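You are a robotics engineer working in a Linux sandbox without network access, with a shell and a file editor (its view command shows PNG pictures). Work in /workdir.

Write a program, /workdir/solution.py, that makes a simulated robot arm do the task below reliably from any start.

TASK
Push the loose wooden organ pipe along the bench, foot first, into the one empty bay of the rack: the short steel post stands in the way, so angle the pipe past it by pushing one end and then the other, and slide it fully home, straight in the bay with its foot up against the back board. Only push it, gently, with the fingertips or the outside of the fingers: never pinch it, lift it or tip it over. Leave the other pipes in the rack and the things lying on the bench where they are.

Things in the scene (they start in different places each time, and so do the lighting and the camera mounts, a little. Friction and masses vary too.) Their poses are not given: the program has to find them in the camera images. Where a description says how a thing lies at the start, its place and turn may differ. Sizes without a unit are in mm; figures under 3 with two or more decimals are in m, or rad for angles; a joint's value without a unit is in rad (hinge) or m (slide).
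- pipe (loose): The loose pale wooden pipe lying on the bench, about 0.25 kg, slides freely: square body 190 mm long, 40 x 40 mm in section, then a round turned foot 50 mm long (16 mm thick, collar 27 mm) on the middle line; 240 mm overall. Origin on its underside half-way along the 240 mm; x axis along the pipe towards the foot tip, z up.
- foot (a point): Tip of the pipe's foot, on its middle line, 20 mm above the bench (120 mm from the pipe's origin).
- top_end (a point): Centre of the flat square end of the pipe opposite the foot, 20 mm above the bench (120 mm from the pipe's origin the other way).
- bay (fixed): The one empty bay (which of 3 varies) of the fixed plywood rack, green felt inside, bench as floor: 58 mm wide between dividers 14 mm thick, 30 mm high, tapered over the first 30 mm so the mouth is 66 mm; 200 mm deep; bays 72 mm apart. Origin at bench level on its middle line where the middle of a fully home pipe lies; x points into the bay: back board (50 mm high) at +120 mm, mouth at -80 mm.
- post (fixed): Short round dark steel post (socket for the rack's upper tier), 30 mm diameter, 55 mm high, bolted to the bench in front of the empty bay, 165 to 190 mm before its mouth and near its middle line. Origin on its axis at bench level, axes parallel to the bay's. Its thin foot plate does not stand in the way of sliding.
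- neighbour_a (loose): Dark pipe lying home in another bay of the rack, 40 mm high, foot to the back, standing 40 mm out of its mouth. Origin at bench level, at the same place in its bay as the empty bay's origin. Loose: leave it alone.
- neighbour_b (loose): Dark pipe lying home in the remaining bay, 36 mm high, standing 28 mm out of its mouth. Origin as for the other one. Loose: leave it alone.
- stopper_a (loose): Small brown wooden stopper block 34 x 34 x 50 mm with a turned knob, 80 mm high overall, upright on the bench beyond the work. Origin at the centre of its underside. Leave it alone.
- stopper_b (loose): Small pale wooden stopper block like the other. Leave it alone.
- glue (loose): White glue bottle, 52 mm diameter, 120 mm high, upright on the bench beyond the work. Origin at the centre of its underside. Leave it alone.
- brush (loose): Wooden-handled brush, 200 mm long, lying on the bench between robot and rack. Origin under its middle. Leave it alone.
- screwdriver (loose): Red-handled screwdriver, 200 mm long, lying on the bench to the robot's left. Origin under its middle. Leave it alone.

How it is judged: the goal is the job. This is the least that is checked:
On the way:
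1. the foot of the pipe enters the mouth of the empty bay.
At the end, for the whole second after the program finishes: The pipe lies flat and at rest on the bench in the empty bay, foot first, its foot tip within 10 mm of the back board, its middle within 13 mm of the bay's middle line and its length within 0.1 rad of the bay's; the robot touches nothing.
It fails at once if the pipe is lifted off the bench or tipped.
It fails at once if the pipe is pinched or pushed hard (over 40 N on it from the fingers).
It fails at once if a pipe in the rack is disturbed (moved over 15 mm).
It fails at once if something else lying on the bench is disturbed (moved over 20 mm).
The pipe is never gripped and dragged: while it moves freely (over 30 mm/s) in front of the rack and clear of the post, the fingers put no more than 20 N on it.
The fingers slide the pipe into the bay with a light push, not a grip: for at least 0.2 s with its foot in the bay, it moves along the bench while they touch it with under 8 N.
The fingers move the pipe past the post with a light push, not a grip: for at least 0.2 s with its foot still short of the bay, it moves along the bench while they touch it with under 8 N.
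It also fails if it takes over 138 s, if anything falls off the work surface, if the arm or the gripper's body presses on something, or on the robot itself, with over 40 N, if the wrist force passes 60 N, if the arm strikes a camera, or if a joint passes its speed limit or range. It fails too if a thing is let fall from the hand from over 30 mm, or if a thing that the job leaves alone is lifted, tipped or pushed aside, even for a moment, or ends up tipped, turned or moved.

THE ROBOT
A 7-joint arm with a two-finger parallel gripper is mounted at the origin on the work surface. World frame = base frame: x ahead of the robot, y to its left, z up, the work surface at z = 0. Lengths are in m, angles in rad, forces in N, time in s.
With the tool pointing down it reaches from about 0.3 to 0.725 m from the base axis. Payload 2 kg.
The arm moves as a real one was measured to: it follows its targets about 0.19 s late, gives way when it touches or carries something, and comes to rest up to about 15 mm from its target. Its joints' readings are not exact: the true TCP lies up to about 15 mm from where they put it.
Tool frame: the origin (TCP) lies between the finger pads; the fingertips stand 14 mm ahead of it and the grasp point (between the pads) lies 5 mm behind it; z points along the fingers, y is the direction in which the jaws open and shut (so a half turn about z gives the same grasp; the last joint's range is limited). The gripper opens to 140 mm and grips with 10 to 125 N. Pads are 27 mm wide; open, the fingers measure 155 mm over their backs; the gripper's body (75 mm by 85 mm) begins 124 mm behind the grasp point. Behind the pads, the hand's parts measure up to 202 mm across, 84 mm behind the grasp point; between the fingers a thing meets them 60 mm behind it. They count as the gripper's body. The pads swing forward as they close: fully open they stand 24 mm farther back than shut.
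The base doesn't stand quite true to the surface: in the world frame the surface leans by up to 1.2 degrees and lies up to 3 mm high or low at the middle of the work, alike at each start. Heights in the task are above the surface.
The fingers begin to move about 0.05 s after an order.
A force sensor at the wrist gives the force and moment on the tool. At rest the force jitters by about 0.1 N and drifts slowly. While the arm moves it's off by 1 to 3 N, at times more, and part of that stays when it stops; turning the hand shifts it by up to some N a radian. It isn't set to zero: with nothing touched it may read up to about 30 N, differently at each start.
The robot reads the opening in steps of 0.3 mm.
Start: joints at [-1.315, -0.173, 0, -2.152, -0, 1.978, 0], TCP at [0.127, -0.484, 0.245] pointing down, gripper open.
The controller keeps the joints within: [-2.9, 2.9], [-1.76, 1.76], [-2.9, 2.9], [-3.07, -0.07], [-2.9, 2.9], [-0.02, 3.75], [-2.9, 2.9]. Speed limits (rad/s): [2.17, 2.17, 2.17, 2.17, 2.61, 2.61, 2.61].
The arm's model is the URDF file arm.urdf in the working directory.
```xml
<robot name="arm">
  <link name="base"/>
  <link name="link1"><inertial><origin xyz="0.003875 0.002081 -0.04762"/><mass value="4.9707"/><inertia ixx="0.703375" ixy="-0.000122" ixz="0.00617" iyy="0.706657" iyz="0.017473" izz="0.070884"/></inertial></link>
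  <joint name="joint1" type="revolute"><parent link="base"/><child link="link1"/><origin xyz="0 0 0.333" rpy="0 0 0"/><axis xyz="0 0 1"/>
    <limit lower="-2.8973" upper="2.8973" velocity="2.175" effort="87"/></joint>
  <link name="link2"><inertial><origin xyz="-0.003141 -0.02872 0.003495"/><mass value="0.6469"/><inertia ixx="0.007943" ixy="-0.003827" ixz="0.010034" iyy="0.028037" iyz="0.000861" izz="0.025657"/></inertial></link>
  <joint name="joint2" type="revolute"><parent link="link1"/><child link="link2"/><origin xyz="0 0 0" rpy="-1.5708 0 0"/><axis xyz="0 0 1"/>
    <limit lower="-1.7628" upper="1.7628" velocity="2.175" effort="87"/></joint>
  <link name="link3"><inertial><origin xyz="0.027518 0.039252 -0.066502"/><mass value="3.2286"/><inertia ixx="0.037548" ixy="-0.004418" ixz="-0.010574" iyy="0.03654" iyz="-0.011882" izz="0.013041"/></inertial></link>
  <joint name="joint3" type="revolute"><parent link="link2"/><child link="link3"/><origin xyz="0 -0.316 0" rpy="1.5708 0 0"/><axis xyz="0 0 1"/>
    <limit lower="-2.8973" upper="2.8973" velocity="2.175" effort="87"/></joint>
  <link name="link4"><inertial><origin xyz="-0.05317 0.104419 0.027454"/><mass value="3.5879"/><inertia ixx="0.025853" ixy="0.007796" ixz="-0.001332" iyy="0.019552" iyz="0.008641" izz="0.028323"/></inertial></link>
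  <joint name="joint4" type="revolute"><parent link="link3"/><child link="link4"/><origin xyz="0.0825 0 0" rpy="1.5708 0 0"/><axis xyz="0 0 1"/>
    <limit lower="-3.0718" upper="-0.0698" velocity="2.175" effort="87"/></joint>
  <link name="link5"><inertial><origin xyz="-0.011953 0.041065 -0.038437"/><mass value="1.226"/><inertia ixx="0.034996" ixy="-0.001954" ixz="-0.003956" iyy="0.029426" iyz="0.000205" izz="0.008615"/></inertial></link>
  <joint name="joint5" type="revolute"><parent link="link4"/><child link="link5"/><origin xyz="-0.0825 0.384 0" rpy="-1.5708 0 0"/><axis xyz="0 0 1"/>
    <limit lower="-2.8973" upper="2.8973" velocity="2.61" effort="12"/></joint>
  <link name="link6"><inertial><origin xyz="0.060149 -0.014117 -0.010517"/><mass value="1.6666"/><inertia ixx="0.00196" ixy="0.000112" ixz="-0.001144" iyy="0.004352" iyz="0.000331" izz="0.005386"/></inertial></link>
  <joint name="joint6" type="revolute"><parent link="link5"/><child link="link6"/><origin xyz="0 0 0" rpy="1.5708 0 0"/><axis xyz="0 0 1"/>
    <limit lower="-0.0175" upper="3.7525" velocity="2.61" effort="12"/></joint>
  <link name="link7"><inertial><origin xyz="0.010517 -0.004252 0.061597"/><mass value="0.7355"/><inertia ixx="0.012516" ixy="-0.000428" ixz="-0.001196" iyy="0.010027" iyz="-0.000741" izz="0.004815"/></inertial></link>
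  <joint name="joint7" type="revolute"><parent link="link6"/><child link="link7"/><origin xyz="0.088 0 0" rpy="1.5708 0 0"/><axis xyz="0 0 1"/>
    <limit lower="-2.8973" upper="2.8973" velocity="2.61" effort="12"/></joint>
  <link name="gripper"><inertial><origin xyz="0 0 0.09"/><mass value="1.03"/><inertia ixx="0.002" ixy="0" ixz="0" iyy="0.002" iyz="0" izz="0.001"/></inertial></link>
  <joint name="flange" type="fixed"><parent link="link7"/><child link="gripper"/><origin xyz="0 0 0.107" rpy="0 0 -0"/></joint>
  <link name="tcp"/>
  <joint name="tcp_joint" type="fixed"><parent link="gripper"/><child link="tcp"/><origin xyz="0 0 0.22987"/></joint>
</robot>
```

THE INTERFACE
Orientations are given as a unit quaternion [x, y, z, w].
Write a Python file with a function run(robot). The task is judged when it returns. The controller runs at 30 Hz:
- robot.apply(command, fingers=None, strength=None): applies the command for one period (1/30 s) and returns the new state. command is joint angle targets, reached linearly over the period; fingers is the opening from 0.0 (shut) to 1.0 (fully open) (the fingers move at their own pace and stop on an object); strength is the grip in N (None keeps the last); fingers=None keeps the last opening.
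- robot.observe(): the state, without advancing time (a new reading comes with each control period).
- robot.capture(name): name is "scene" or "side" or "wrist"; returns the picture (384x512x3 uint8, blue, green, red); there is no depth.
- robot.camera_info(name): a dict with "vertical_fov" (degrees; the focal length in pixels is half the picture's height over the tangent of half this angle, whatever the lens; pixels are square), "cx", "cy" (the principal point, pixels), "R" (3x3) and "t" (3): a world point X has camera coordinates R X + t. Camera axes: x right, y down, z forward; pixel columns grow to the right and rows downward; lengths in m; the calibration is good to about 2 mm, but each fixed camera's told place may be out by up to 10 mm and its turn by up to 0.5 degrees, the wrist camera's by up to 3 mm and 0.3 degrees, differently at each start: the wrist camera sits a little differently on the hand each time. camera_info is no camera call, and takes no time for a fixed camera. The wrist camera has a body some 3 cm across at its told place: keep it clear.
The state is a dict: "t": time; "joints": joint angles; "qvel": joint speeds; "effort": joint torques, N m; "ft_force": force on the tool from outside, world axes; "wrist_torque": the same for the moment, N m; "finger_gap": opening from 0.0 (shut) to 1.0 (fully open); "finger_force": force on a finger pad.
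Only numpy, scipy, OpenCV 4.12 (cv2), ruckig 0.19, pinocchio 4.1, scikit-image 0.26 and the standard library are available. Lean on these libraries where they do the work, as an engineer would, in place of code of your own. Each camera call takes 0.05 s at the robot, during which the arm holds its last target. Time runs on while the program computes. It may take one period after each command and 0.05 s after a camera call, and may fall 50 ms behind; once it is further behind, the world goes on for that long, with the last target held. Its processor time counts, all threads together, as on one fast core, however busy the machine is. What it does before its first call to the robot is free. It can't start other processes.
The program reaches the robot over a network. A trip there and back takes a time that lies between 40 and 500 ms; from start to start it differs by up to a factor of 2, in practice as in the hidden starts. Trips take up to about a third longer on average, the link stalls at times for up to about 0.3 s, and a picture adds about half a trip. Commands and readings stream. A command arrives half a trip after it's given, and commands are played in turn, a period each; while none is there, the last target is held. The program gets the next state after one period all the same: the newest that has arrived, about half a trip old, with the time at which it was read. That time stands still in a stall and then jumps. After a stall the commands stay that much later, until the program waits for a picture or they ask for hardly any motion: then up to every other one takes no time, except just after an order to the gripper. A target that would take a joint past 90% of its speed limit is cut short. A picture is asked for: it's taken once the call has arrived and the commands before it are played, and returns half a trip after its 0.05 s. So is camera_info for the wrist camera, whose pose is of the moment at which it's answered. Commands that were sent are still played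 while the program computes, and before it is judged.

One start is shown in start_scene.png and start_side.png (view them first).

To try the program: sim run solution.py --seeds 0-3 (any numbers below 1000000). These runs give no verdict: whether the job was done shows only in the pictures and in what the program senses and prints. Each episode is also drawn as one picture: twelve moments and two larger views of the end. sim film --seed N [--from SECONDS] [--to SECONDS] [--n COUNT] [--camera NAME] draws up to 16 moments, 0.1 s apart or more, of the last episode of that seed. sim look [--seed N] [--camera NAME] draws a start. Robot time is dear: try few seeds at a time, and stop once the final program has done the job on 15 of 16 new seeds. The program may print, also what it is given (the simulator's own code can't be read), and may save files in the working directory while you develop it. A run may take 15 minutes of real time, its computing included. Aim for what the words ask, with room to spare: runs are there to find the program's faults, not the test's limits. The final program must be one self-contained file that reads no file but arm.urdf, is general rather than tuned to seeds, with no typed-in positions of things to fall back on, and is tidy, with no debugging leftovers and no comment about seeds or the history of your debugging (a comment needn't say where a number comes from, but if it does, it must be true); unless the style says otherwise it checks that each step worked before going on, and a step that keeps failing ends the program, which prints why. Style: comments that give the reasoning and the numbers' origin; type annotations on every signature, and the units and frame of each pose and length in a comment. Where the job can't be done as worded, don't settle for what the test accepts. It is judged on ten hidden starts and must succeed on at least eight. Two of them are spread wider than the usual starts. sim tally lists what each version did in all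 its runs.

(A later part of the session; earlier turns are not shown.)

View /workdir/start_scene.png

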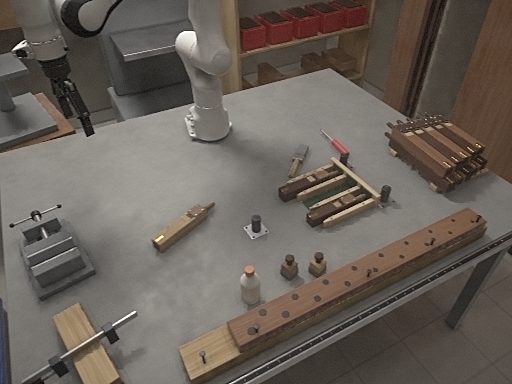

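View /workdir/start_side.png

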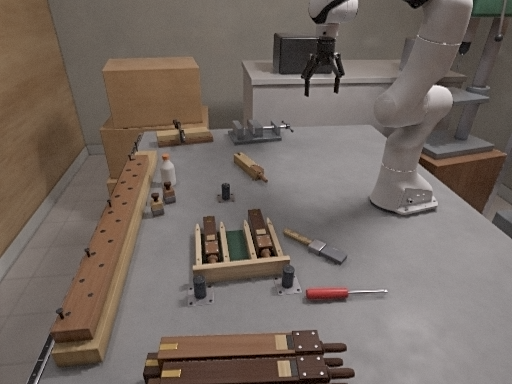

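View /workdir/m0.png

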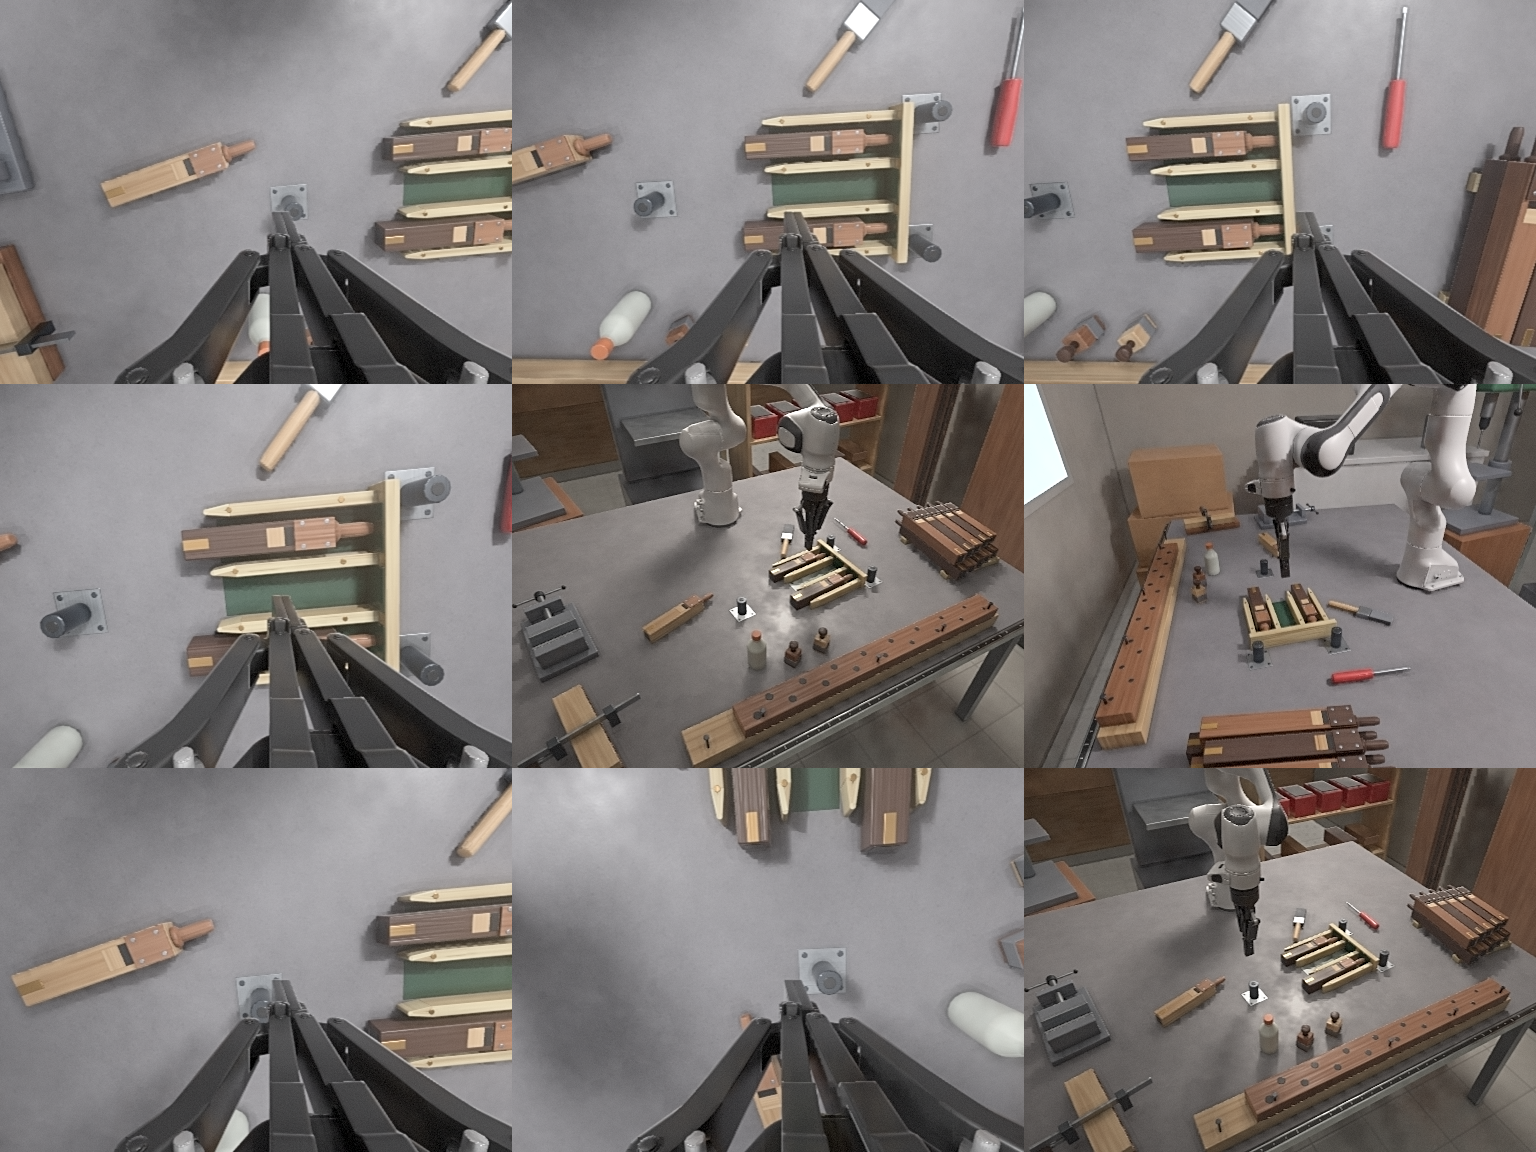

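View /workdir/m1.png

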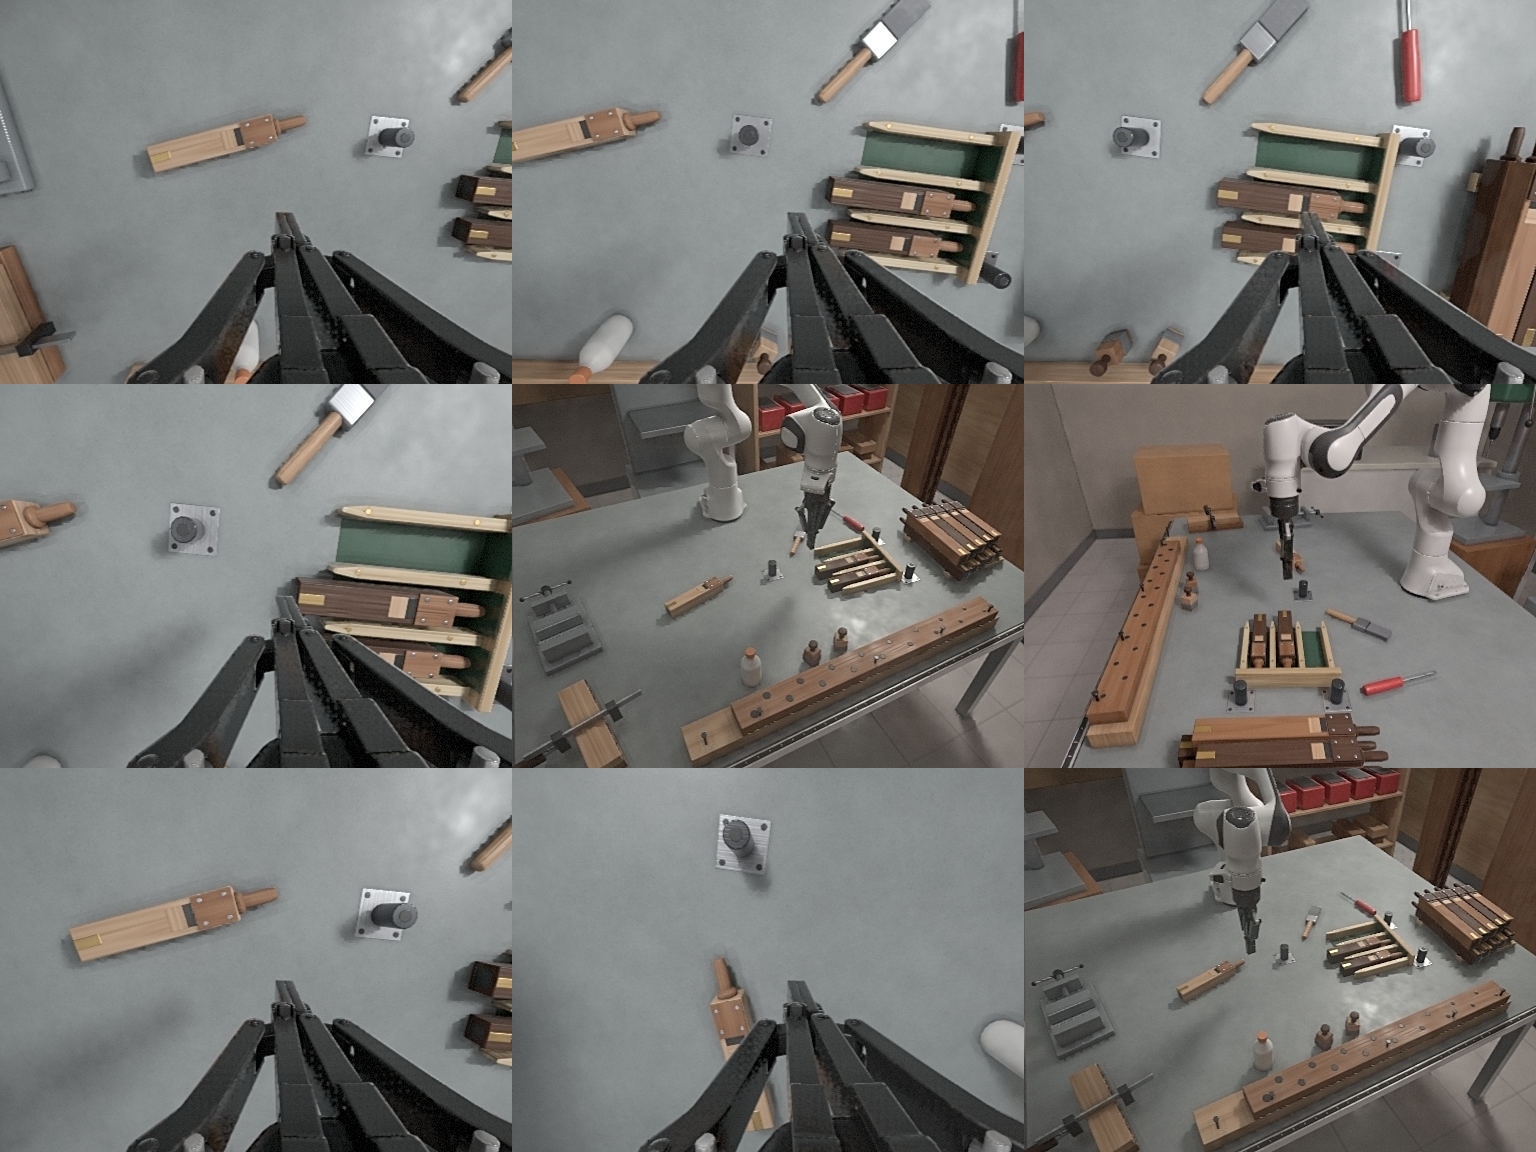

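```bash
cd /workdir; python3 -c "
import cv2,numpy as np,pickle,glob
f=sorted(glob.glob('d/ex1*'))
a=pickle.load(open(f[0],'rb'));b=pickle.load(open(f[1],'rb'))
z=lambda im,x,y,w,h,s:cv2.resize(im[y:y+h,x:x+w],None,fx=s,fy=s,interpolation=cv2.INTER_CUBIC)
cv2.imwrite('m0.png',np.vstack([z(a[6][1],0,70,512,240,3),z(b[9][1],0,90,512,180,3)]))
cv2.imwrite('m1.png',np.hstack([z(a[7][1],260,60,90,130,7),z(a[8][1],220,80,90,130,7),z(a[12][1],170,90,90,130,7)]))
"
```

View /workdir/m0.png

View /workdir/m1.png

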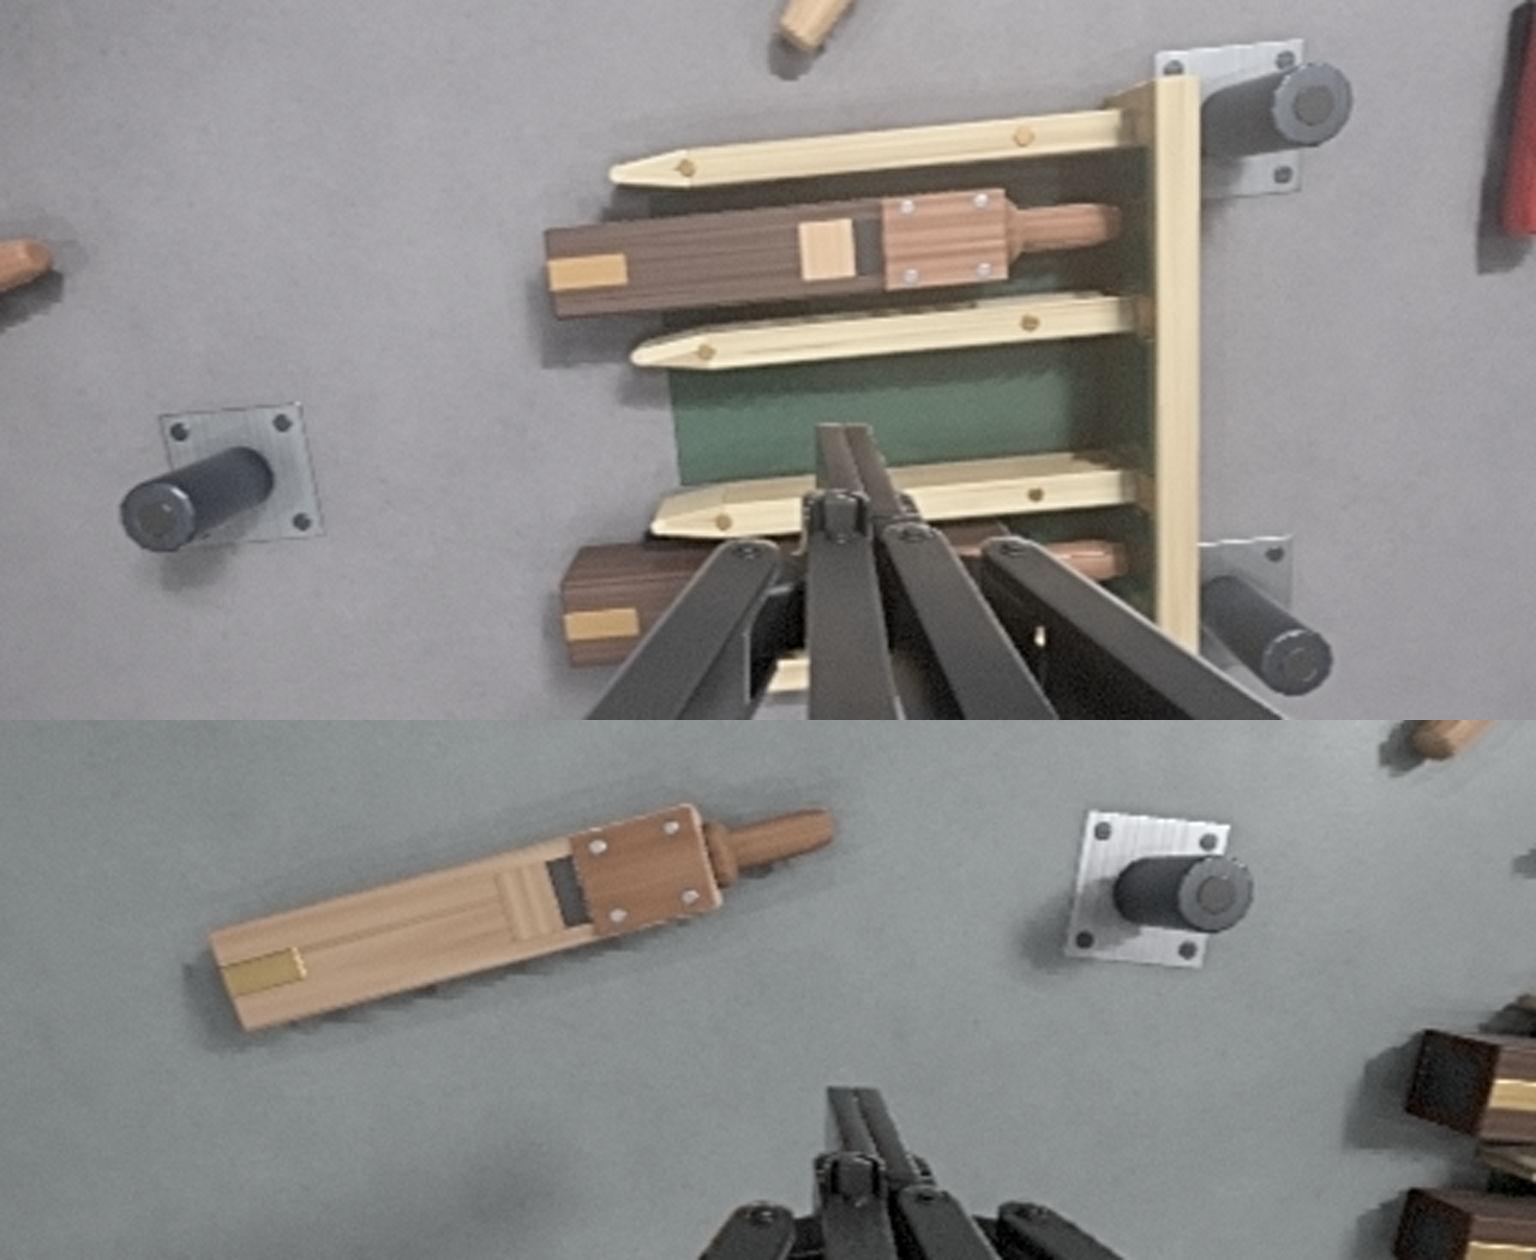

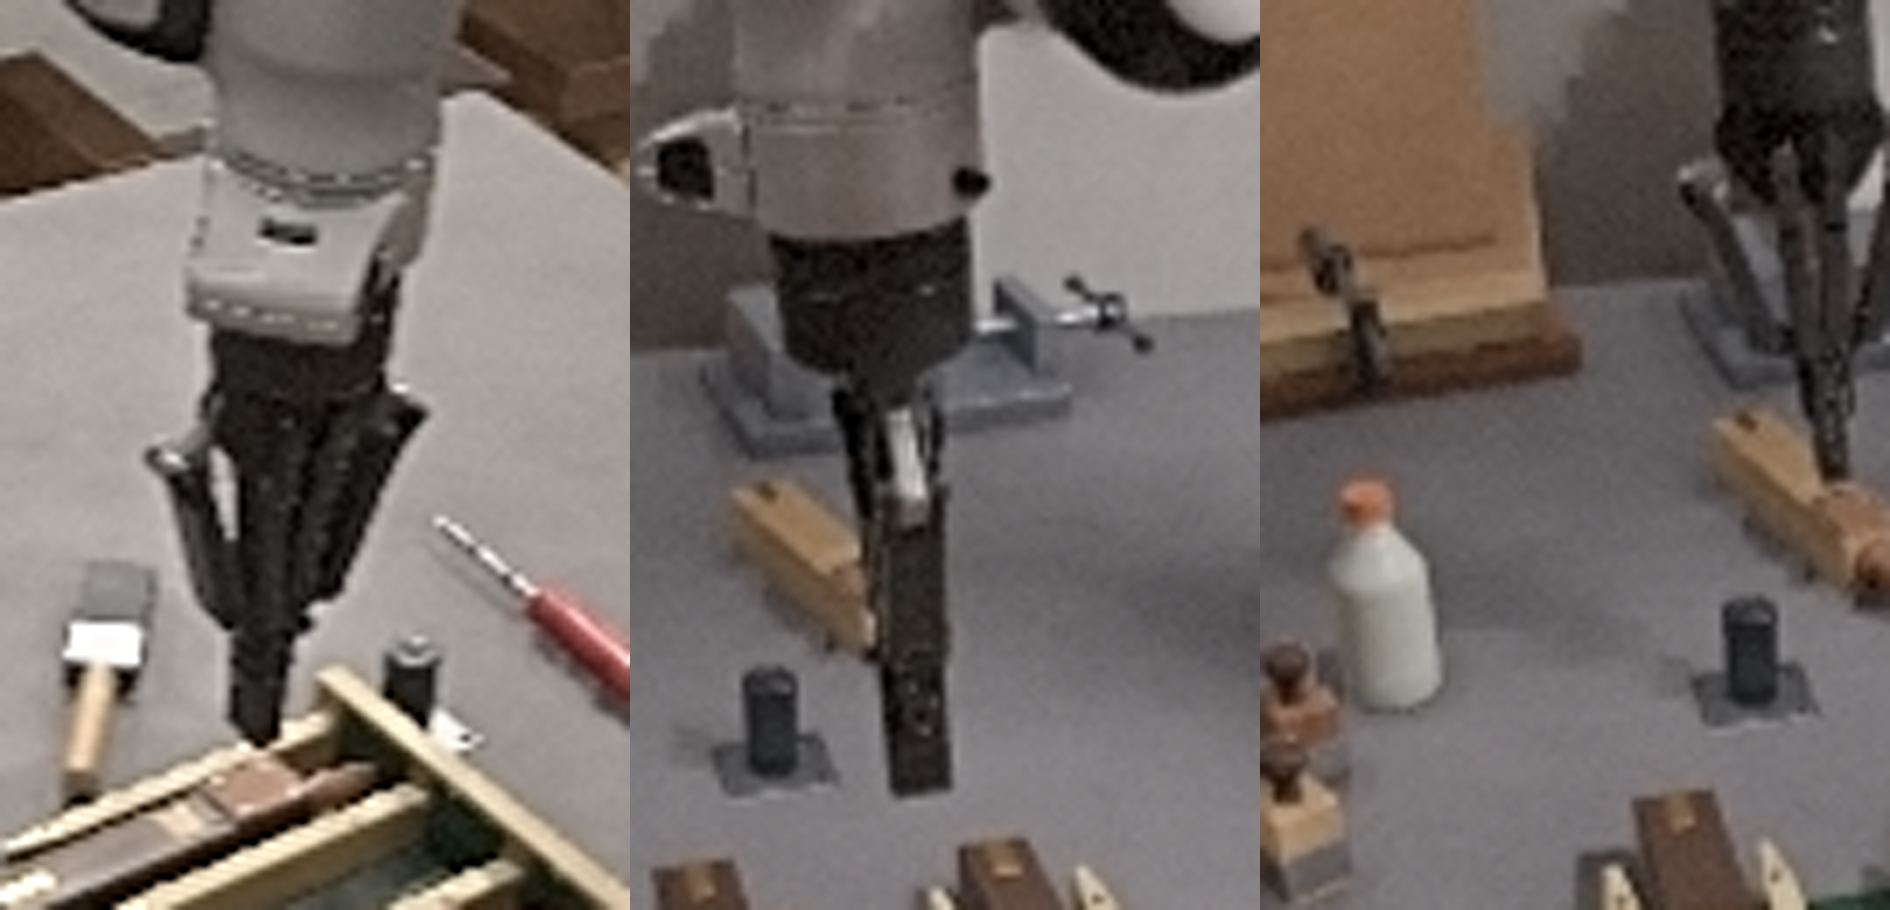

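```bash
cd /workdir; cat > ex2.py <<'E'
import numpy as np, pinocchio as pin, cv2, pickle, time, os
M=pin.buildModelFromUrdf('arm.urdf'); D=M.createData(); F=M.getFrameId('tcp')
def fk(q):
    pin.framesForwardKinematics(M,D,np.array(q,float)); return D.oMf[F].copy()
def Rd(yaw):
    c,s=np.cos(yaw),np.sin(yaw); return np.array([[c,s,0],[s,-c,0],[0,0,-1.]])
def ik(p,R,q,n=30):
    q=np.array(q,float)
    for i in range(n):
        T=fk(q); e=np.r_[p-T.translation,pin.log3(R@T.rotation.T)]
        J=pin.computeFrameJacobian(M,D,q,F,pin.LOCAL_WORLD_ALIGNED)
        J[:,2]=0
        q+=J.T@np.linalg.solve(J@J.T+1e-6*np.eye(6),e)
    return q
def run(robot):
    s=robot.observe(); q=np.array(s['joints']);q[2]=0
    out=[];log=[]
    T=fk(q); cur=np.r_[T.translation,-1.315]
    def snap(n):
        im=robot.capture(n); ci=robot.camera_info(n); s=robot.observe(); out.append((n,im,ci,s)); return ci,s
    snap('scene');snap('side')
    def go(p,d,f=0.,w=20,pic=True):
        nonlocal q,cur
        p=np.array(p,float); n=int(d*30)
        for k in range(n+w):
            u=min(1,(k+1)/n); x=cur+(p-cur)*(3*u**2-2*u**3)
            q=ik(x[:3],Rd(x[3]),q,3); s=robot.apply(q,fingers=f); log.append((q.copy(),s))
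        cur=p
        if pic: snap('wrist')
    go([.52,-.2,.25,0],2,1.)
    go([.52,0.0,.25,0],1.2,1.)
    go([.52,.2,.25,0],1.2,1.)
    go([.60,.15,.15,0],1.2)
    go([.60,-.1,.15,0],1.5)
    if not os.path.exists('short'):
      for p in [[.5,-.1,.15,0],[.5,-.1,.13,0],[.5,0,.13,0],[.45,0,.13,0],[.55,0,.13,0],[.55,-.1,.13,0],[.55,-.1,.13,.6],[.55,-.1,.13,-.6]]:
        go(p,2.2,pic=p[3]!=0)
    pickle.dump((out,log),open(f'd/ex2_{int(time.time()*1000)}.pkl','wb'))
E
rm -f short; sim run ex2.py --seeds 2; touch short; for s in 3 4 6; do sim run ex2.py --seeds $s; done; rm short; python3 -c "
import cv2,numpy as np,pickle,glob
R=[]
for k,f in enumerate(sorted(glob.glob('d/ex2*'))):
  o=pickle.load(open(f,'rb'))[0]
  R.append(np.hstack([o[i][1] for i in (2,3,4,5)]))
cv2.imwrite(f'm0.png',np.vstack(R))
"
```

View /workdir/m0.png

```text
seed 2: ran (40.29 s)
  peaks (forces smoothed over 0.04 s; joint_speed as a share of its limit): {'wrist_N': 1.35, 'joint_speed': 0.34}
seed 2 drawn, picture: /workdir/pics/film_3_2.png
1 run
seed 3: ran (18.03 s)
  peaks (forces smoothed over 0.04 s; joint_speed as a share of its limit): {'wrist_N': 1.4, 'joint_speed': 0.35}
seed 3 drawn, picture: /workdir/pics/film_4_3.png
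1 run
seed 4: ran (16.69 s)
  peaks (forces smoothed over 0.04 s; joint_speed as a share of its limit): {'wrist_N': 1.38, 'joint_speed': 0.35}
seed 4 drawn, picture: /workdir/pics/film_5_4.png
1 run
seed 6: ran (16.95 s)
  peaks (forces smoothed over 0.04 s; joint_speed as a share of its limit): {'wrist_N': 1.38, 'joint_speed': 0.35}
seed 6 drawn, picture: /workdir/pics/film_6_6.png
1 run
```

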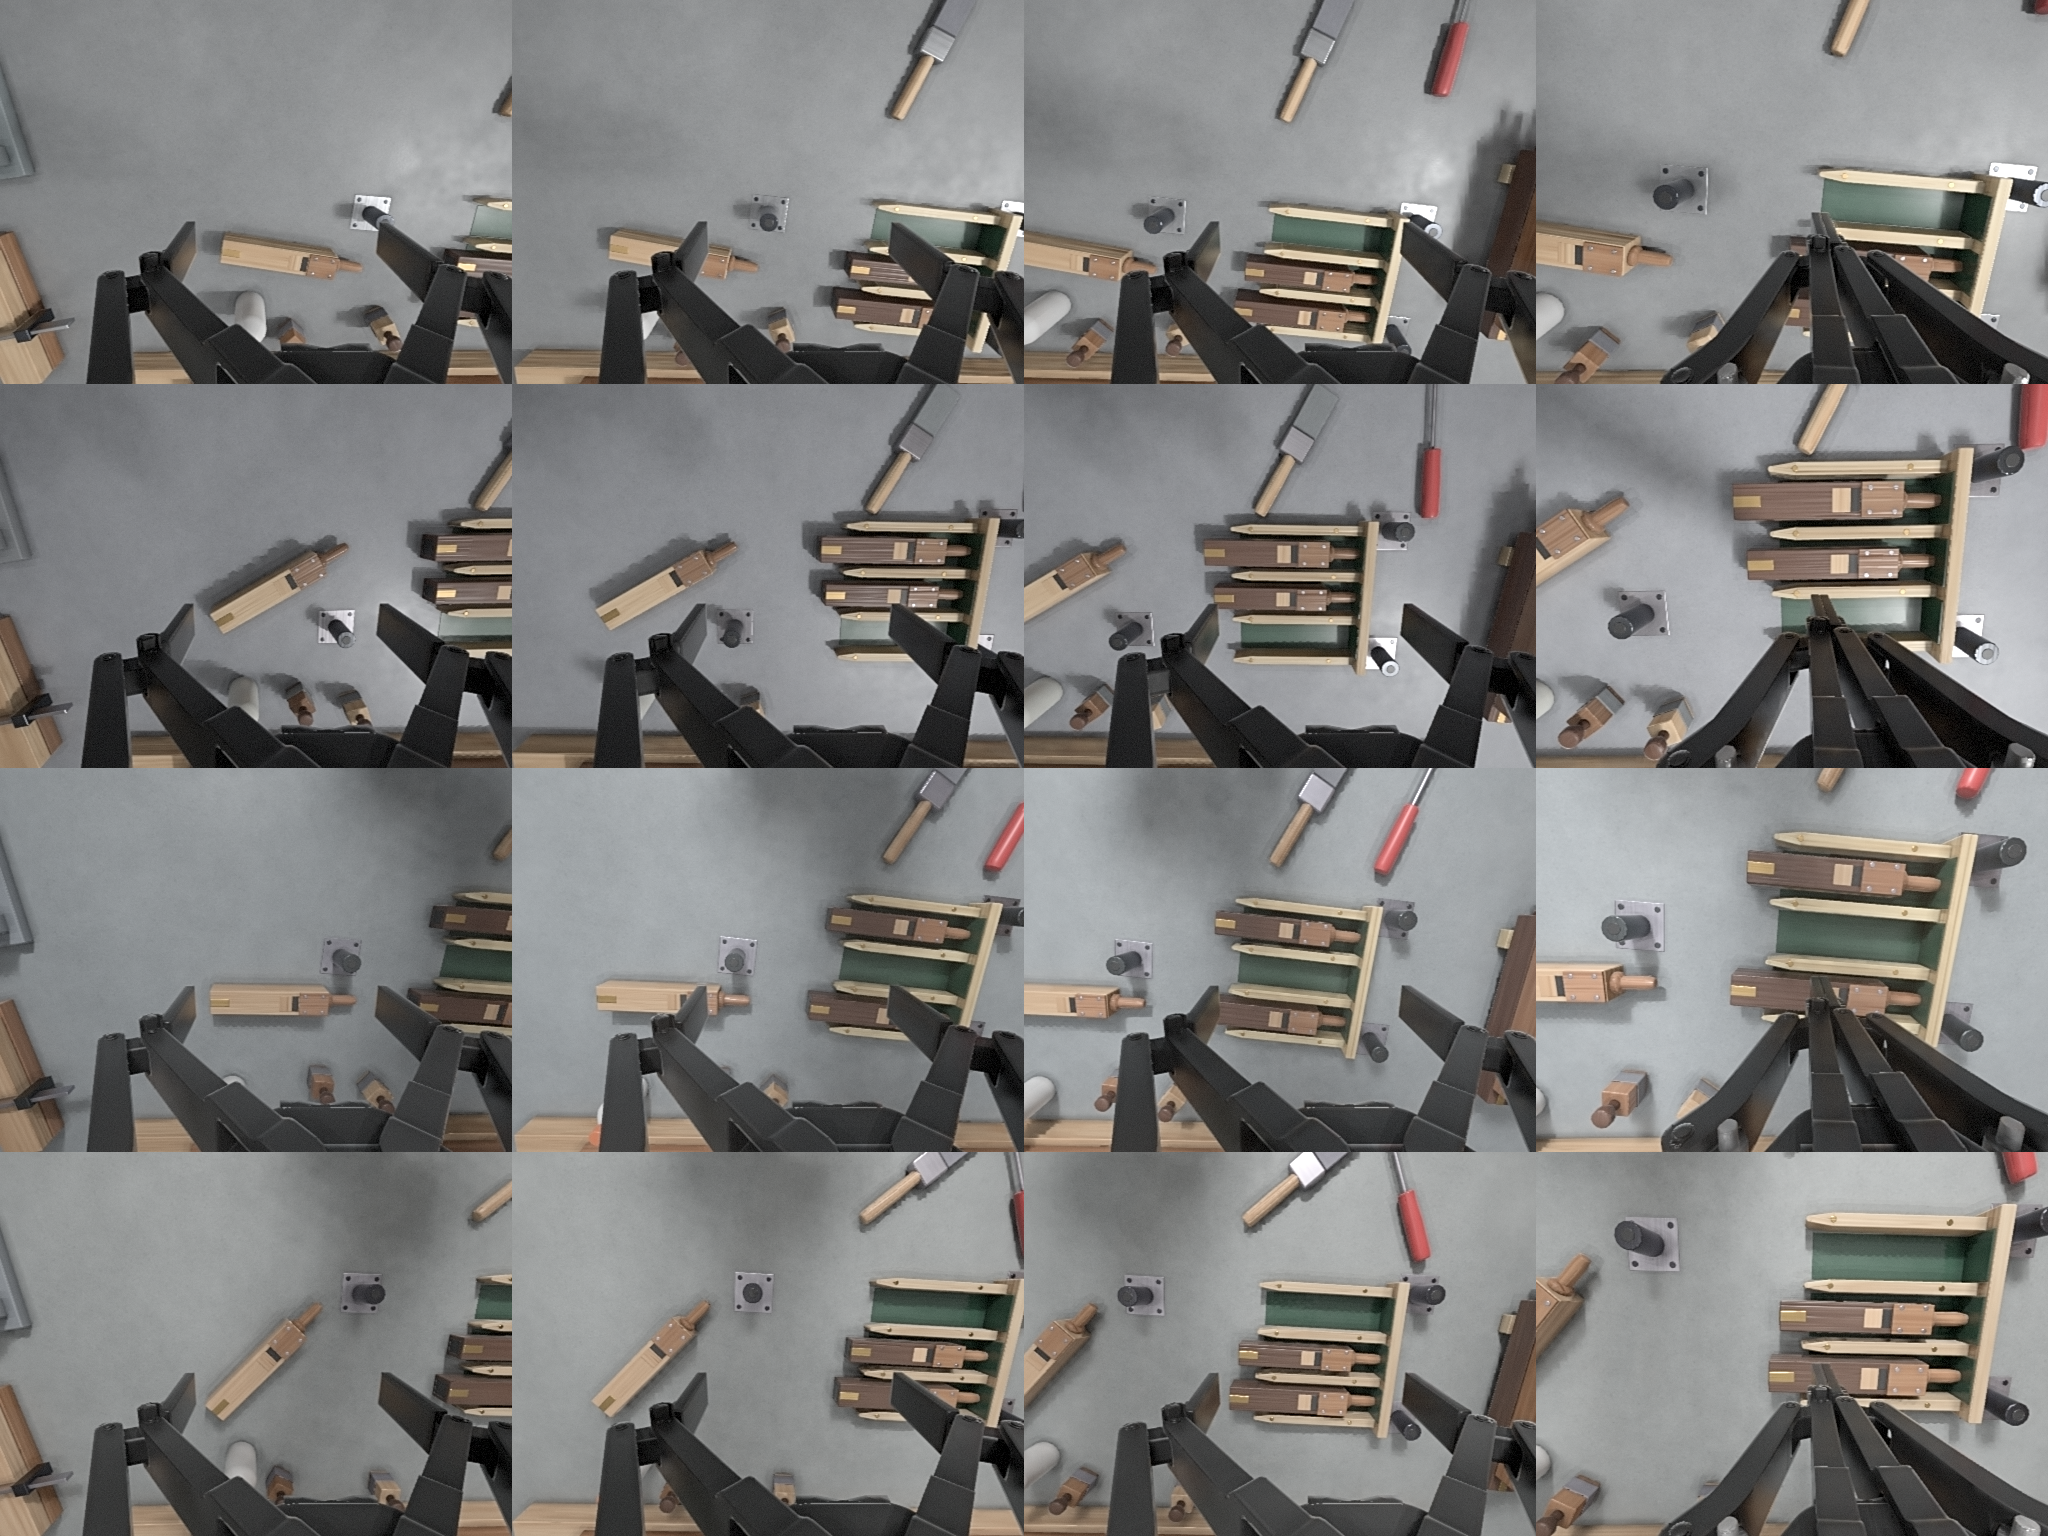

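```bash
cd /workdir; python3 -c "import matplotlib; print(matplotlib.__version__)"; cat > plot.py <<'E'
import cv2,numpy as np
def plot(panels,fn,W=1500,H=170):
    ims=[]
    for name,series in panels:
        im=np.full((H,W,3),255,np.uint8)
        x0=min(s[0].min() for s in series);x1=max(s[0].max() for s in series)
        y0=min(s[1].min() for s in series);y1=max(s[1].max() for s in series)+1e-9
        yy=int(H-5-(0-y0)/(y1-y0)*(H-10)); cv2.line(im,(0,yy),(W,yy),(200,200,200))
        for t in range(int(x0)+1,int(x1)+1):
            xx=int((t-x0)/(x1-x0)*W); cv2.line(im,(xx,0),(xx,H),(200,200,200) if t%5==0 else (240,240,240))
        for (x,y),c in zip(series,[(0,0,220),(0,150,0),(220,0,0),(0,0,0)]):
            cv2.polylines(im,[np.c_[(x-x0)/(x1-x0)*W,H-5-(y-y0)/(y1-y0)*(H-10)].astype(np.int32)],False,c,1,cv2.LINE_AA)
        cv2.putText(im,f'{name} [{y0:.4g},{y1:.4g}] t {x0:.1f}-{x1:.1f}',(5,14),0,.5,(0,0,0)); im[-1]=0
        ims.append(im)
    cv2.imwrite(fn,np.vstack(ims))
E
python3 -c "
import numpy as np,pickle,glob
from plot import plot
from ex2 import fk
o,l=pickle.load(open(sorted(glob.glob('d/ex2*'))[0],'rb'))
qc=np.array([x[0] for x in l]);q=np.array([x[1]['joints'] for x in l]);t=np.array([x[1]['t'] for x in l])
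print(np.round(np.diff(t)[:150],3))
n=np.arange(len(t))/30
k=n>10
P=[(f'j{j+1}',[(n[k],qc[k,j]),(n[k],q[k,j])]) for j in (0,1,3,5)]
d=11
P+=[(f'e{j+1}',[(n[k][d:],qc[k,j][:-d]-q[k,j][d:])]) for j in (0,1,2,3,4,5,6)]
plot(P,'m0.png',H=140)
for i in range(len(t)):
  if i>20 and np.abs(qc[i]-qc[i-19]).max()<1e-6 and (i==len(t)-1 or np.abs(qc[i+1]-qc[i]).max()>1e-7): print(i,np.round((qc[i]-q[i])*1e3,1),np.round((fk(q[i]).translation-fk(qc[i]).translation)*1e3,1))
"
```

View /workdir/m0.png

```text
[0.017 0.025 0.033 0.067 0.033 0.033 0.033 0.033 0.025 0.017 0.033 0.05
 0.033 0.033 0.042 0.017 0.025 0.033 0.058 0.025 0.042 0.033 0.033 0.033
 0.033 0.033 0.033 0.033 0.033 0.033 0.033 0.033 0.042 0.033 0.008 0.033
 0.05  0.025 0.017 0.033 0.042 0.042 0.033 0.042 0.033 0.033 0.025 0.033
 0.042 0.033 0.033 0.033 0.033 0.033 0.033 0.033 0.042 0.033 0.008 0.033
 0.017 0.025 0.083 0.025 0.033 0.025 0.042 0.033 0.033 0.033 0.042 0.017
 0.033 0.033 0.033 0.025 0.033 0.05  0.033 0.708 0.017 0.033 0.042 0.033
 0.025 0.033 0.033 0.042 0.033 0.033 0.033 0.033 0.033 0.033 0.017 0.017
 0.033 0.058 0.033 0.025 0.033 0.05  0.033 0.033 0.025 0.033 0.05  0.025
 0.033 0.033 0.033 0.033 0.033 0.033 0.042 0.033 0.025 0.033 0.008 0.033
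 0.058 0.025 0.025 0.05  0.033 0.033 0.042 0.033 0.025 0.033 0.008 0.033
 0.058 0.025 0.033 0.792 0.042 0.033 0.033 0.025 0.033 0.025 0.033 0.05
 0.033 0.033 0.025 0.033 0.042 0.033]
79 [  6.7  12.6  -9.8  28.8  -0.  -30.5 -18.6] [ 0.4  1.7 -4. ]
135 [  7.6 -26.8  -7.  -22.5  -0.   -3.2  16.1] [ 8.  -0.4 -3.1]
191 [  6.9  13.4  -5.   27.2  -0.  -21.6  17.6] [-2.  -1.9 -3.6]
247 [ -2.1  11.2   1.8  20.6  -0.    1.7 -16. ] [-8.  -1.9 -2.7]
312 [ -2.5  -8.    4.4  -4.9  -0.   10.7 -14.6] [-2.9 -0.8 -3.5]
398 [ -9.2 -27.8   4.3 -29.5  -0.   20.3 -18.6] [ 3.3  1.9 -2.9]
484 [ -9.2  -1.2   4.3 -11.5  -0.   21.4 -18.6] [-1.   2.8  2.5]
570 [  6.9 -28.3   0.1 -29.1  -0.   19.8  20.7] [ 2.7 -3.5 -3.4]
656 [  7.  -28.8   0.1 -27.5  -0.   19.4  20.6] [ 2.2 -3.2 -2.8]
742 [  7.   12.6   0.1  25.4  -0.  -27.7  20.6] [-1.1 -3.9 -1.8]
828 [ -4.6  13.7   0.8  26.3  -0.  -27.9 -17.9] [-0.8  2.3 -1.5]
914 [ -4.6  13.3   0.8  25.8  -0.  -27.6 -18.7] [-0.8  2.3 -1.5]
1000 [ -3.1  13.3   0.8  25.8  -0.  -26.6  16.9] [-1.3  1.5 -1.6]
Traceback (most recent call last):
  File "<string>", line 1, in <module>
    import matplotlib; print(matplotlib.__version__)
    ^^^^^^^^^^^^^^^^^
ModuleNotFoundError: No module named 'matplotlib'
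```

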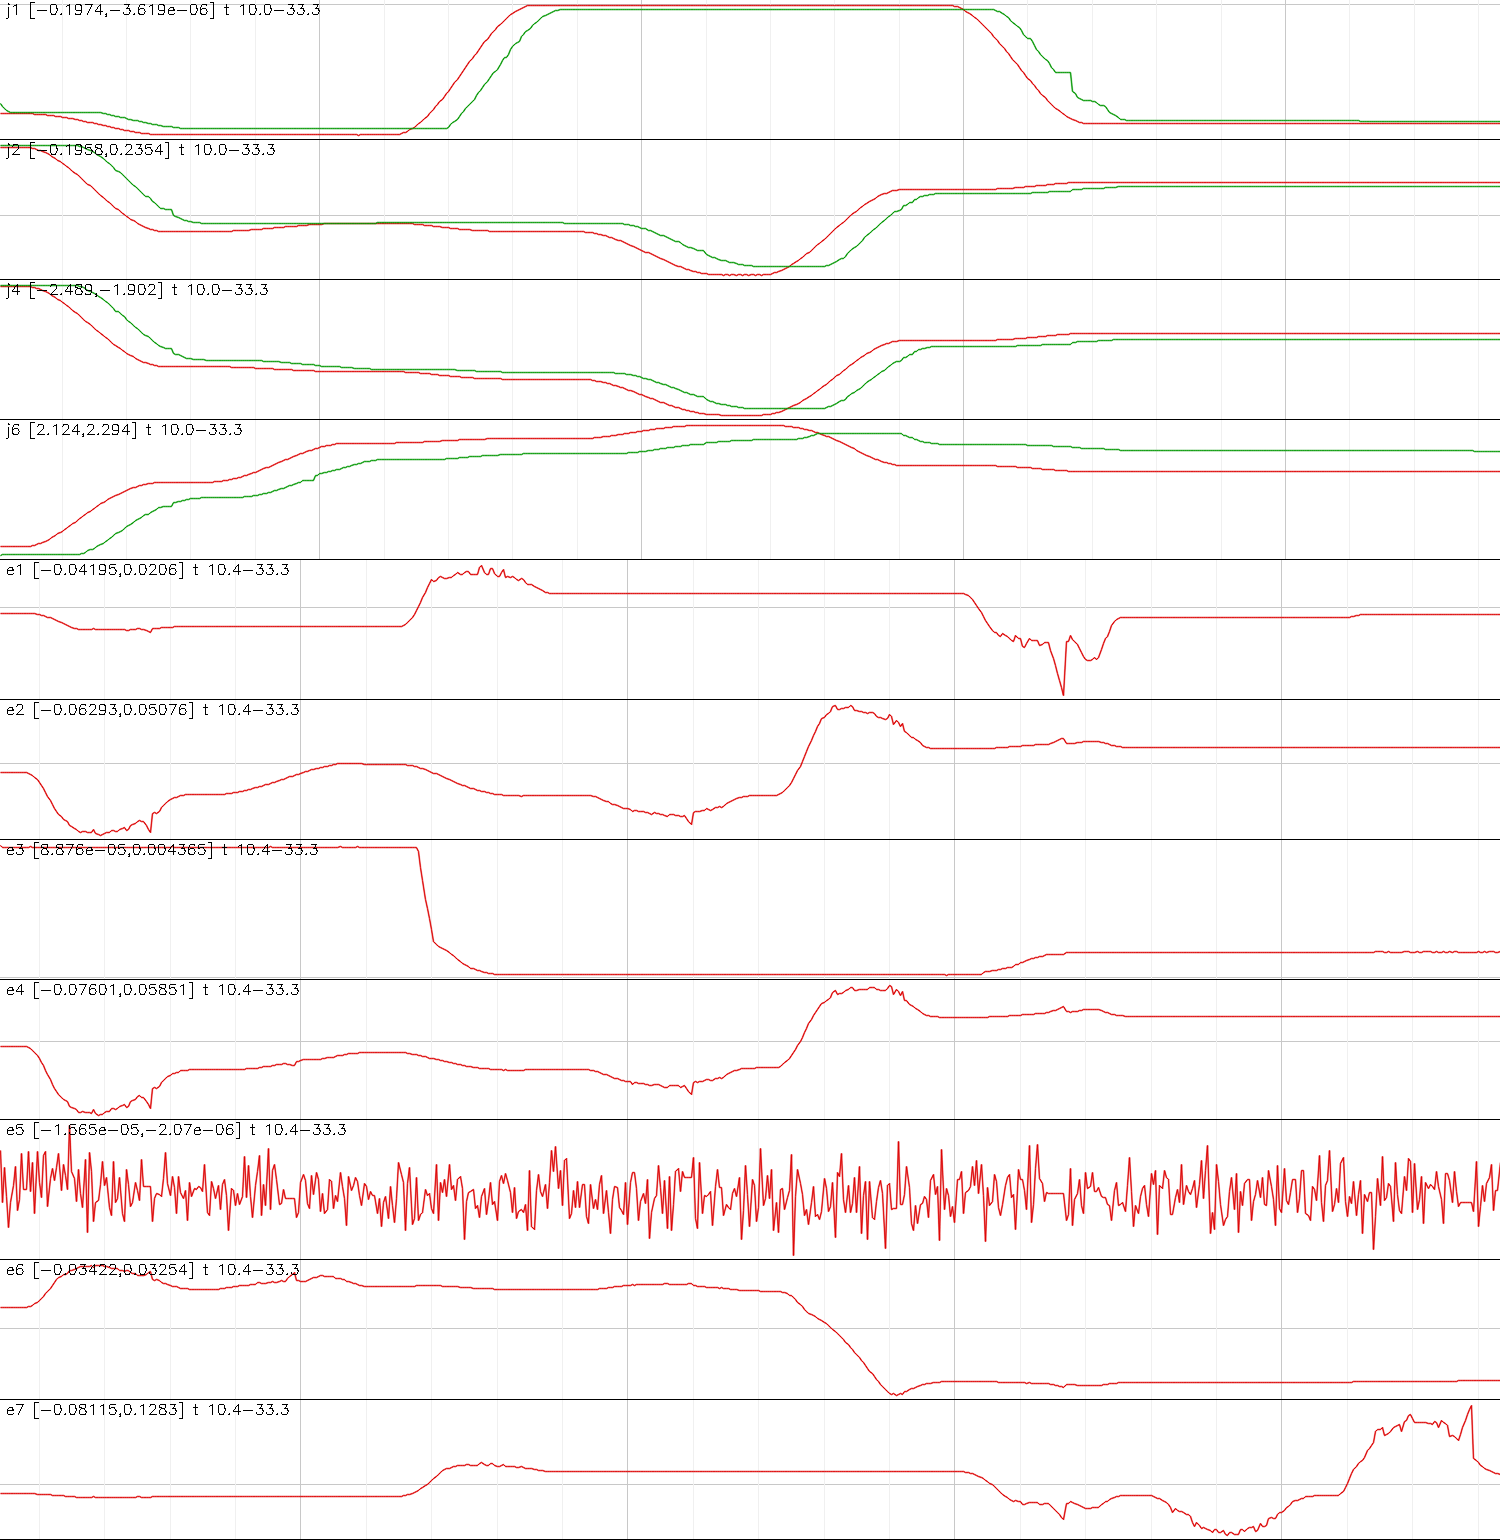

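```bash
cd /workdir; cat > id.py <<'E'
import numpy as np,pickle,glob,pinocchio as pin
from plot import plot
from ex2 import fk,M,D,F
np.set_printoptions(linewidth=170,suppress=True,precision=2)
o,l=pickle.load(open(sorted(glob.glob('d/ex2*'))[0],'rb'))
qc=np.array([x[0] for x in l]);q=np.array([x[1]['joints'] for x in l]);t=np.array([x[1]['t'] for x in l]);ef=np.array([x[1]['effort'] for x in l])
idx=[79,135,191,247,312,398,484,570,656,742,828,914,1000]
for kx,kr in[(400,15),(750,15),(1000,15)]:
  print(kx)
  for i in idx:
    J=pin.computeFrameJacobian(M,D,q[i],M.getFrameId('gripper'),pin.LOCAL_WORLD_ALIGNED)
    K=J.T@np.diag([kx]*3+[kr]*3)@J+np.diag([40,30,50,25,35,25,10])
    print(i,K@(qc[i]-q[i]),ef[i-5:i].mean(0)-pin.computeGeneralizedGravity(M,D,q[i]))
E
python3 id.py
```

```text
400
79 [ 0.12 -0.09 -0.64  1.52 -0.13 -0.68 -0.42] [-0.01 -0.69 -0.81  1.17 -0.12 -0.8  -0.4 ]
135 [ 0.12 -1.97 -0.54 -0.53  0.1  -0.31  0.4 ] [ 0.23 -2.34 -0.46 -0.72  0.1  -0.42  0.41]
191 [ 0.27 -0.02 -0.26  1.55  0.12 -0.35  0.41] [ 0.64 -0.47  0.13  1.29  0.13 -0.46  0.42]
247 [ 0.1  -0.39  0.27  1.72 -0.12  0.55 -0.4 ] [ 0.52 -1.04  0.65  1.35 -0.1   0.45 -0.39]
312 [ 0.39 -1.32  0.7   0.69 -0.1   0.58 -0.39] [ 0.43 -1.55  0.78  0.38 -0.12  0.44 -0.39]
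398 [-0.69 -1.88 -0.11 -0.69 -0.16  0.59 -0.39] [-0.69 -2.03 -0.09 -0.97 -0.16  0.48 -0.4 ]
484 [-0.68  0.29 -0.09 -0.67 -0.16  0.57 -0.39] [-0.65  0.04 -0.07 -1.02 -0.17  0.48 -0.41]
570 [ 0.8  -1.91  0.53 -0.67  0.17  0.59  0.41] [ 0.89 -2.09  0.61 -1.09  0.14  0.46  0.4 ]
656 [ 0.66 -1.79  0.39 -0.69  0.16  0.6   0.41] [ 0.77 -1.94  0.43 -1.07  0.15  0.49  0.4 ]
742 [ 0.91  0.26  0.64  1.25  0.17 -0.66  0.41] [ 1.04 -0.02  0.78  0.82  0.17 -0.76  0.38]
828 [-0.43  0.35 -0.21  1.23 -0.16 -0.67 -0.39] [-0.23  0.09 -0.05  0.84 -0.15 -0.79 -0.38]
914 [-0.42  0.33 -0.19  1.21 -0.16 -0.66 -0.41] [-0.4   0.09 -0.16  0.85 -0.14 -0.76 -0.4 ]
1000 [-0.69  0.29 -0.52  1.26  0.17 -0.61  0.46] [-0.62  0.07 -0.41  0.9   0.15 -0.72  0.42]
750
79 [-0.22 -0.69 -0.98  2.41 -0.17 -0.42 -0.42] [-0.01 -0.69 -0.81  1.17 -0.12 -0.8  -0.4 ]
135 [ 0.16 -2.98 -0.49 -0.51  0.11 -0.52  0.4 ] [ 0.23 -2.34 -0.46 -0.72  0.1  -0.42  0.41]
191 [ 0.47 -0.5  -0.06  2.41  0.14 -0.07  0.41] [ 0.64 -0.47  0.13  1.29  0.13 -0.46  0.42]
247 [ 0.05 -0.88  0.22  2.63 -0.13  0.84 -0.4 ] [ 0.52 -1.04  0.65  1.35 -0.1   0.45 -0.39]
312 [ 0.61 -2.09  0.9   1.23 -0.08  0.67 -0.39] [ 0.43 -1.55  0.78  0.38 -0.12  0.44 -0.39]
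398 [-1.15 -2.54 -0.57 -0.89 -0.19  0.41 -0.39] [-0.69 -2.03 -0.09 -0.97 -0.16  0.48 -0.4 ]
484 [-1.13  0.73 -0.54 -1.16 -0.18  0.46 -0.39] [-0.65  0.04 -0.07 -1.02 -0.17  0.48 -0.41]
570 [ 1.43 -2.59  1.16 -0.87  0.2   0.43  0.41] [ 0.89 -2.09  0.61 -1.09  0.14  0.46  0.4 ]
656 [ 1.18 -2.33  0.9  -0.97  0.19  0.43  0.41] [ 0.77 -1.94  0.43 -1.07  0.15  0.49  0.4 ]
742 [ 1.65 -0.05  1.36  1.98  0.21 -0.43  0.41] [ 1.04 -0.02  0.78  0.82  0.17 -0.76  0.38]
828 [-0.84  0.1  -0.61  1.94 -0.18 -0.45 -0.39] [-0.23  0.09 -0.05  0.84 -0.15 -0.79 -0.38]
914 [-0.83  0.08 -0.6   1.91 -0.18 -0.44 -0.41] [-0.4   0.09 -0.16  0.85 -0.14 -0.76 -0.4 ]
1000 [-0.94  0.01 -0.76  1.98  0.16 -0.39  0.46] [-0.62  0.07 -0.41  0.9   0.15 -0.72  0.42]
1000
79 [-0.46 -1.12 -1.22  3.05 -0.2  -0.24 -0.42] [-0.01 -0.69 -0.81  1.17 -0.12 -0.8  -0.4 ]
135 [ 0.19 -3.69 -0.46 -0.5   0.11 -0.67  0.4 ] [ 0.23 -2.34 -0.46 -0.72  0.1  -0.42  0.41]
191 [ 0.61 -0.84  0.09  3.03  0.16  0.12  0.41] [ 0.64 -0.47  0.13  1.29  0.13 -0.46  0.42]
247 [ 0.01 -1.22  0.19  3.28 -0.13  1.06 -0.4 ] [ 0.52 -1.04  0.65  1.35 -0.1   0.45 -0.39]
312 [ 0.76 -2.64  1.05  1.61 -0.07  0.74 -0.39] [ 0.43 -1.55  0.78  0.38 -0.12  0.44 -0.39]
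398 [-1.48 -3.02 -0.9  -1.03 -0.21  0.28 -0.39] [-0.69 -2.03 -0.09 -0.97 -0.16  0.48 -0.4 ]
484 [-1.45  1.04 -0.86 -1.5  -0.2   0.38 -0.39] [-0.65  0.04 -0.07 -1.02 -0.17  0.48 -0.41]
570 [ 1.88 -3.08  1.61 -1.01  0.22  0.31  0.41] [ 0.89 -2.09  0.61 -1.09  0.14  0.46  0.4 ]
656 [ 1.54 -2.71  1.27 -1.16  0.21  0.3   0.41] [ 0.77 -1.94  0.43 -1.07  0.15  0.49  0.4 ]
742 [ 2.17 -0.26  1.89  2.51  0.23 -0.27  0.41] [ 1.04 -0.02  0.78  0.82  0.17 -0.76  0.38]
828 [-1.13 -0.08 -0.89  2.44 -0.19 -0.28 -0.39] [-0.23  0.09 -0.05  0.84 -0.15 -0.79 -0.38]
914 [-1.12 -0.1  -0.88  2.41 -0.2  -0.28 -0.41] [-0.4   0.09 -0.16  0.85 -0.14 -0.76 -0.4 ]
1000 [-1.11 -0.18 -0.94  2.5   0.15 -0.22  0.46] [-0.62  0.07 -0.41  0.9   0.15 -0.72  0.42]
```

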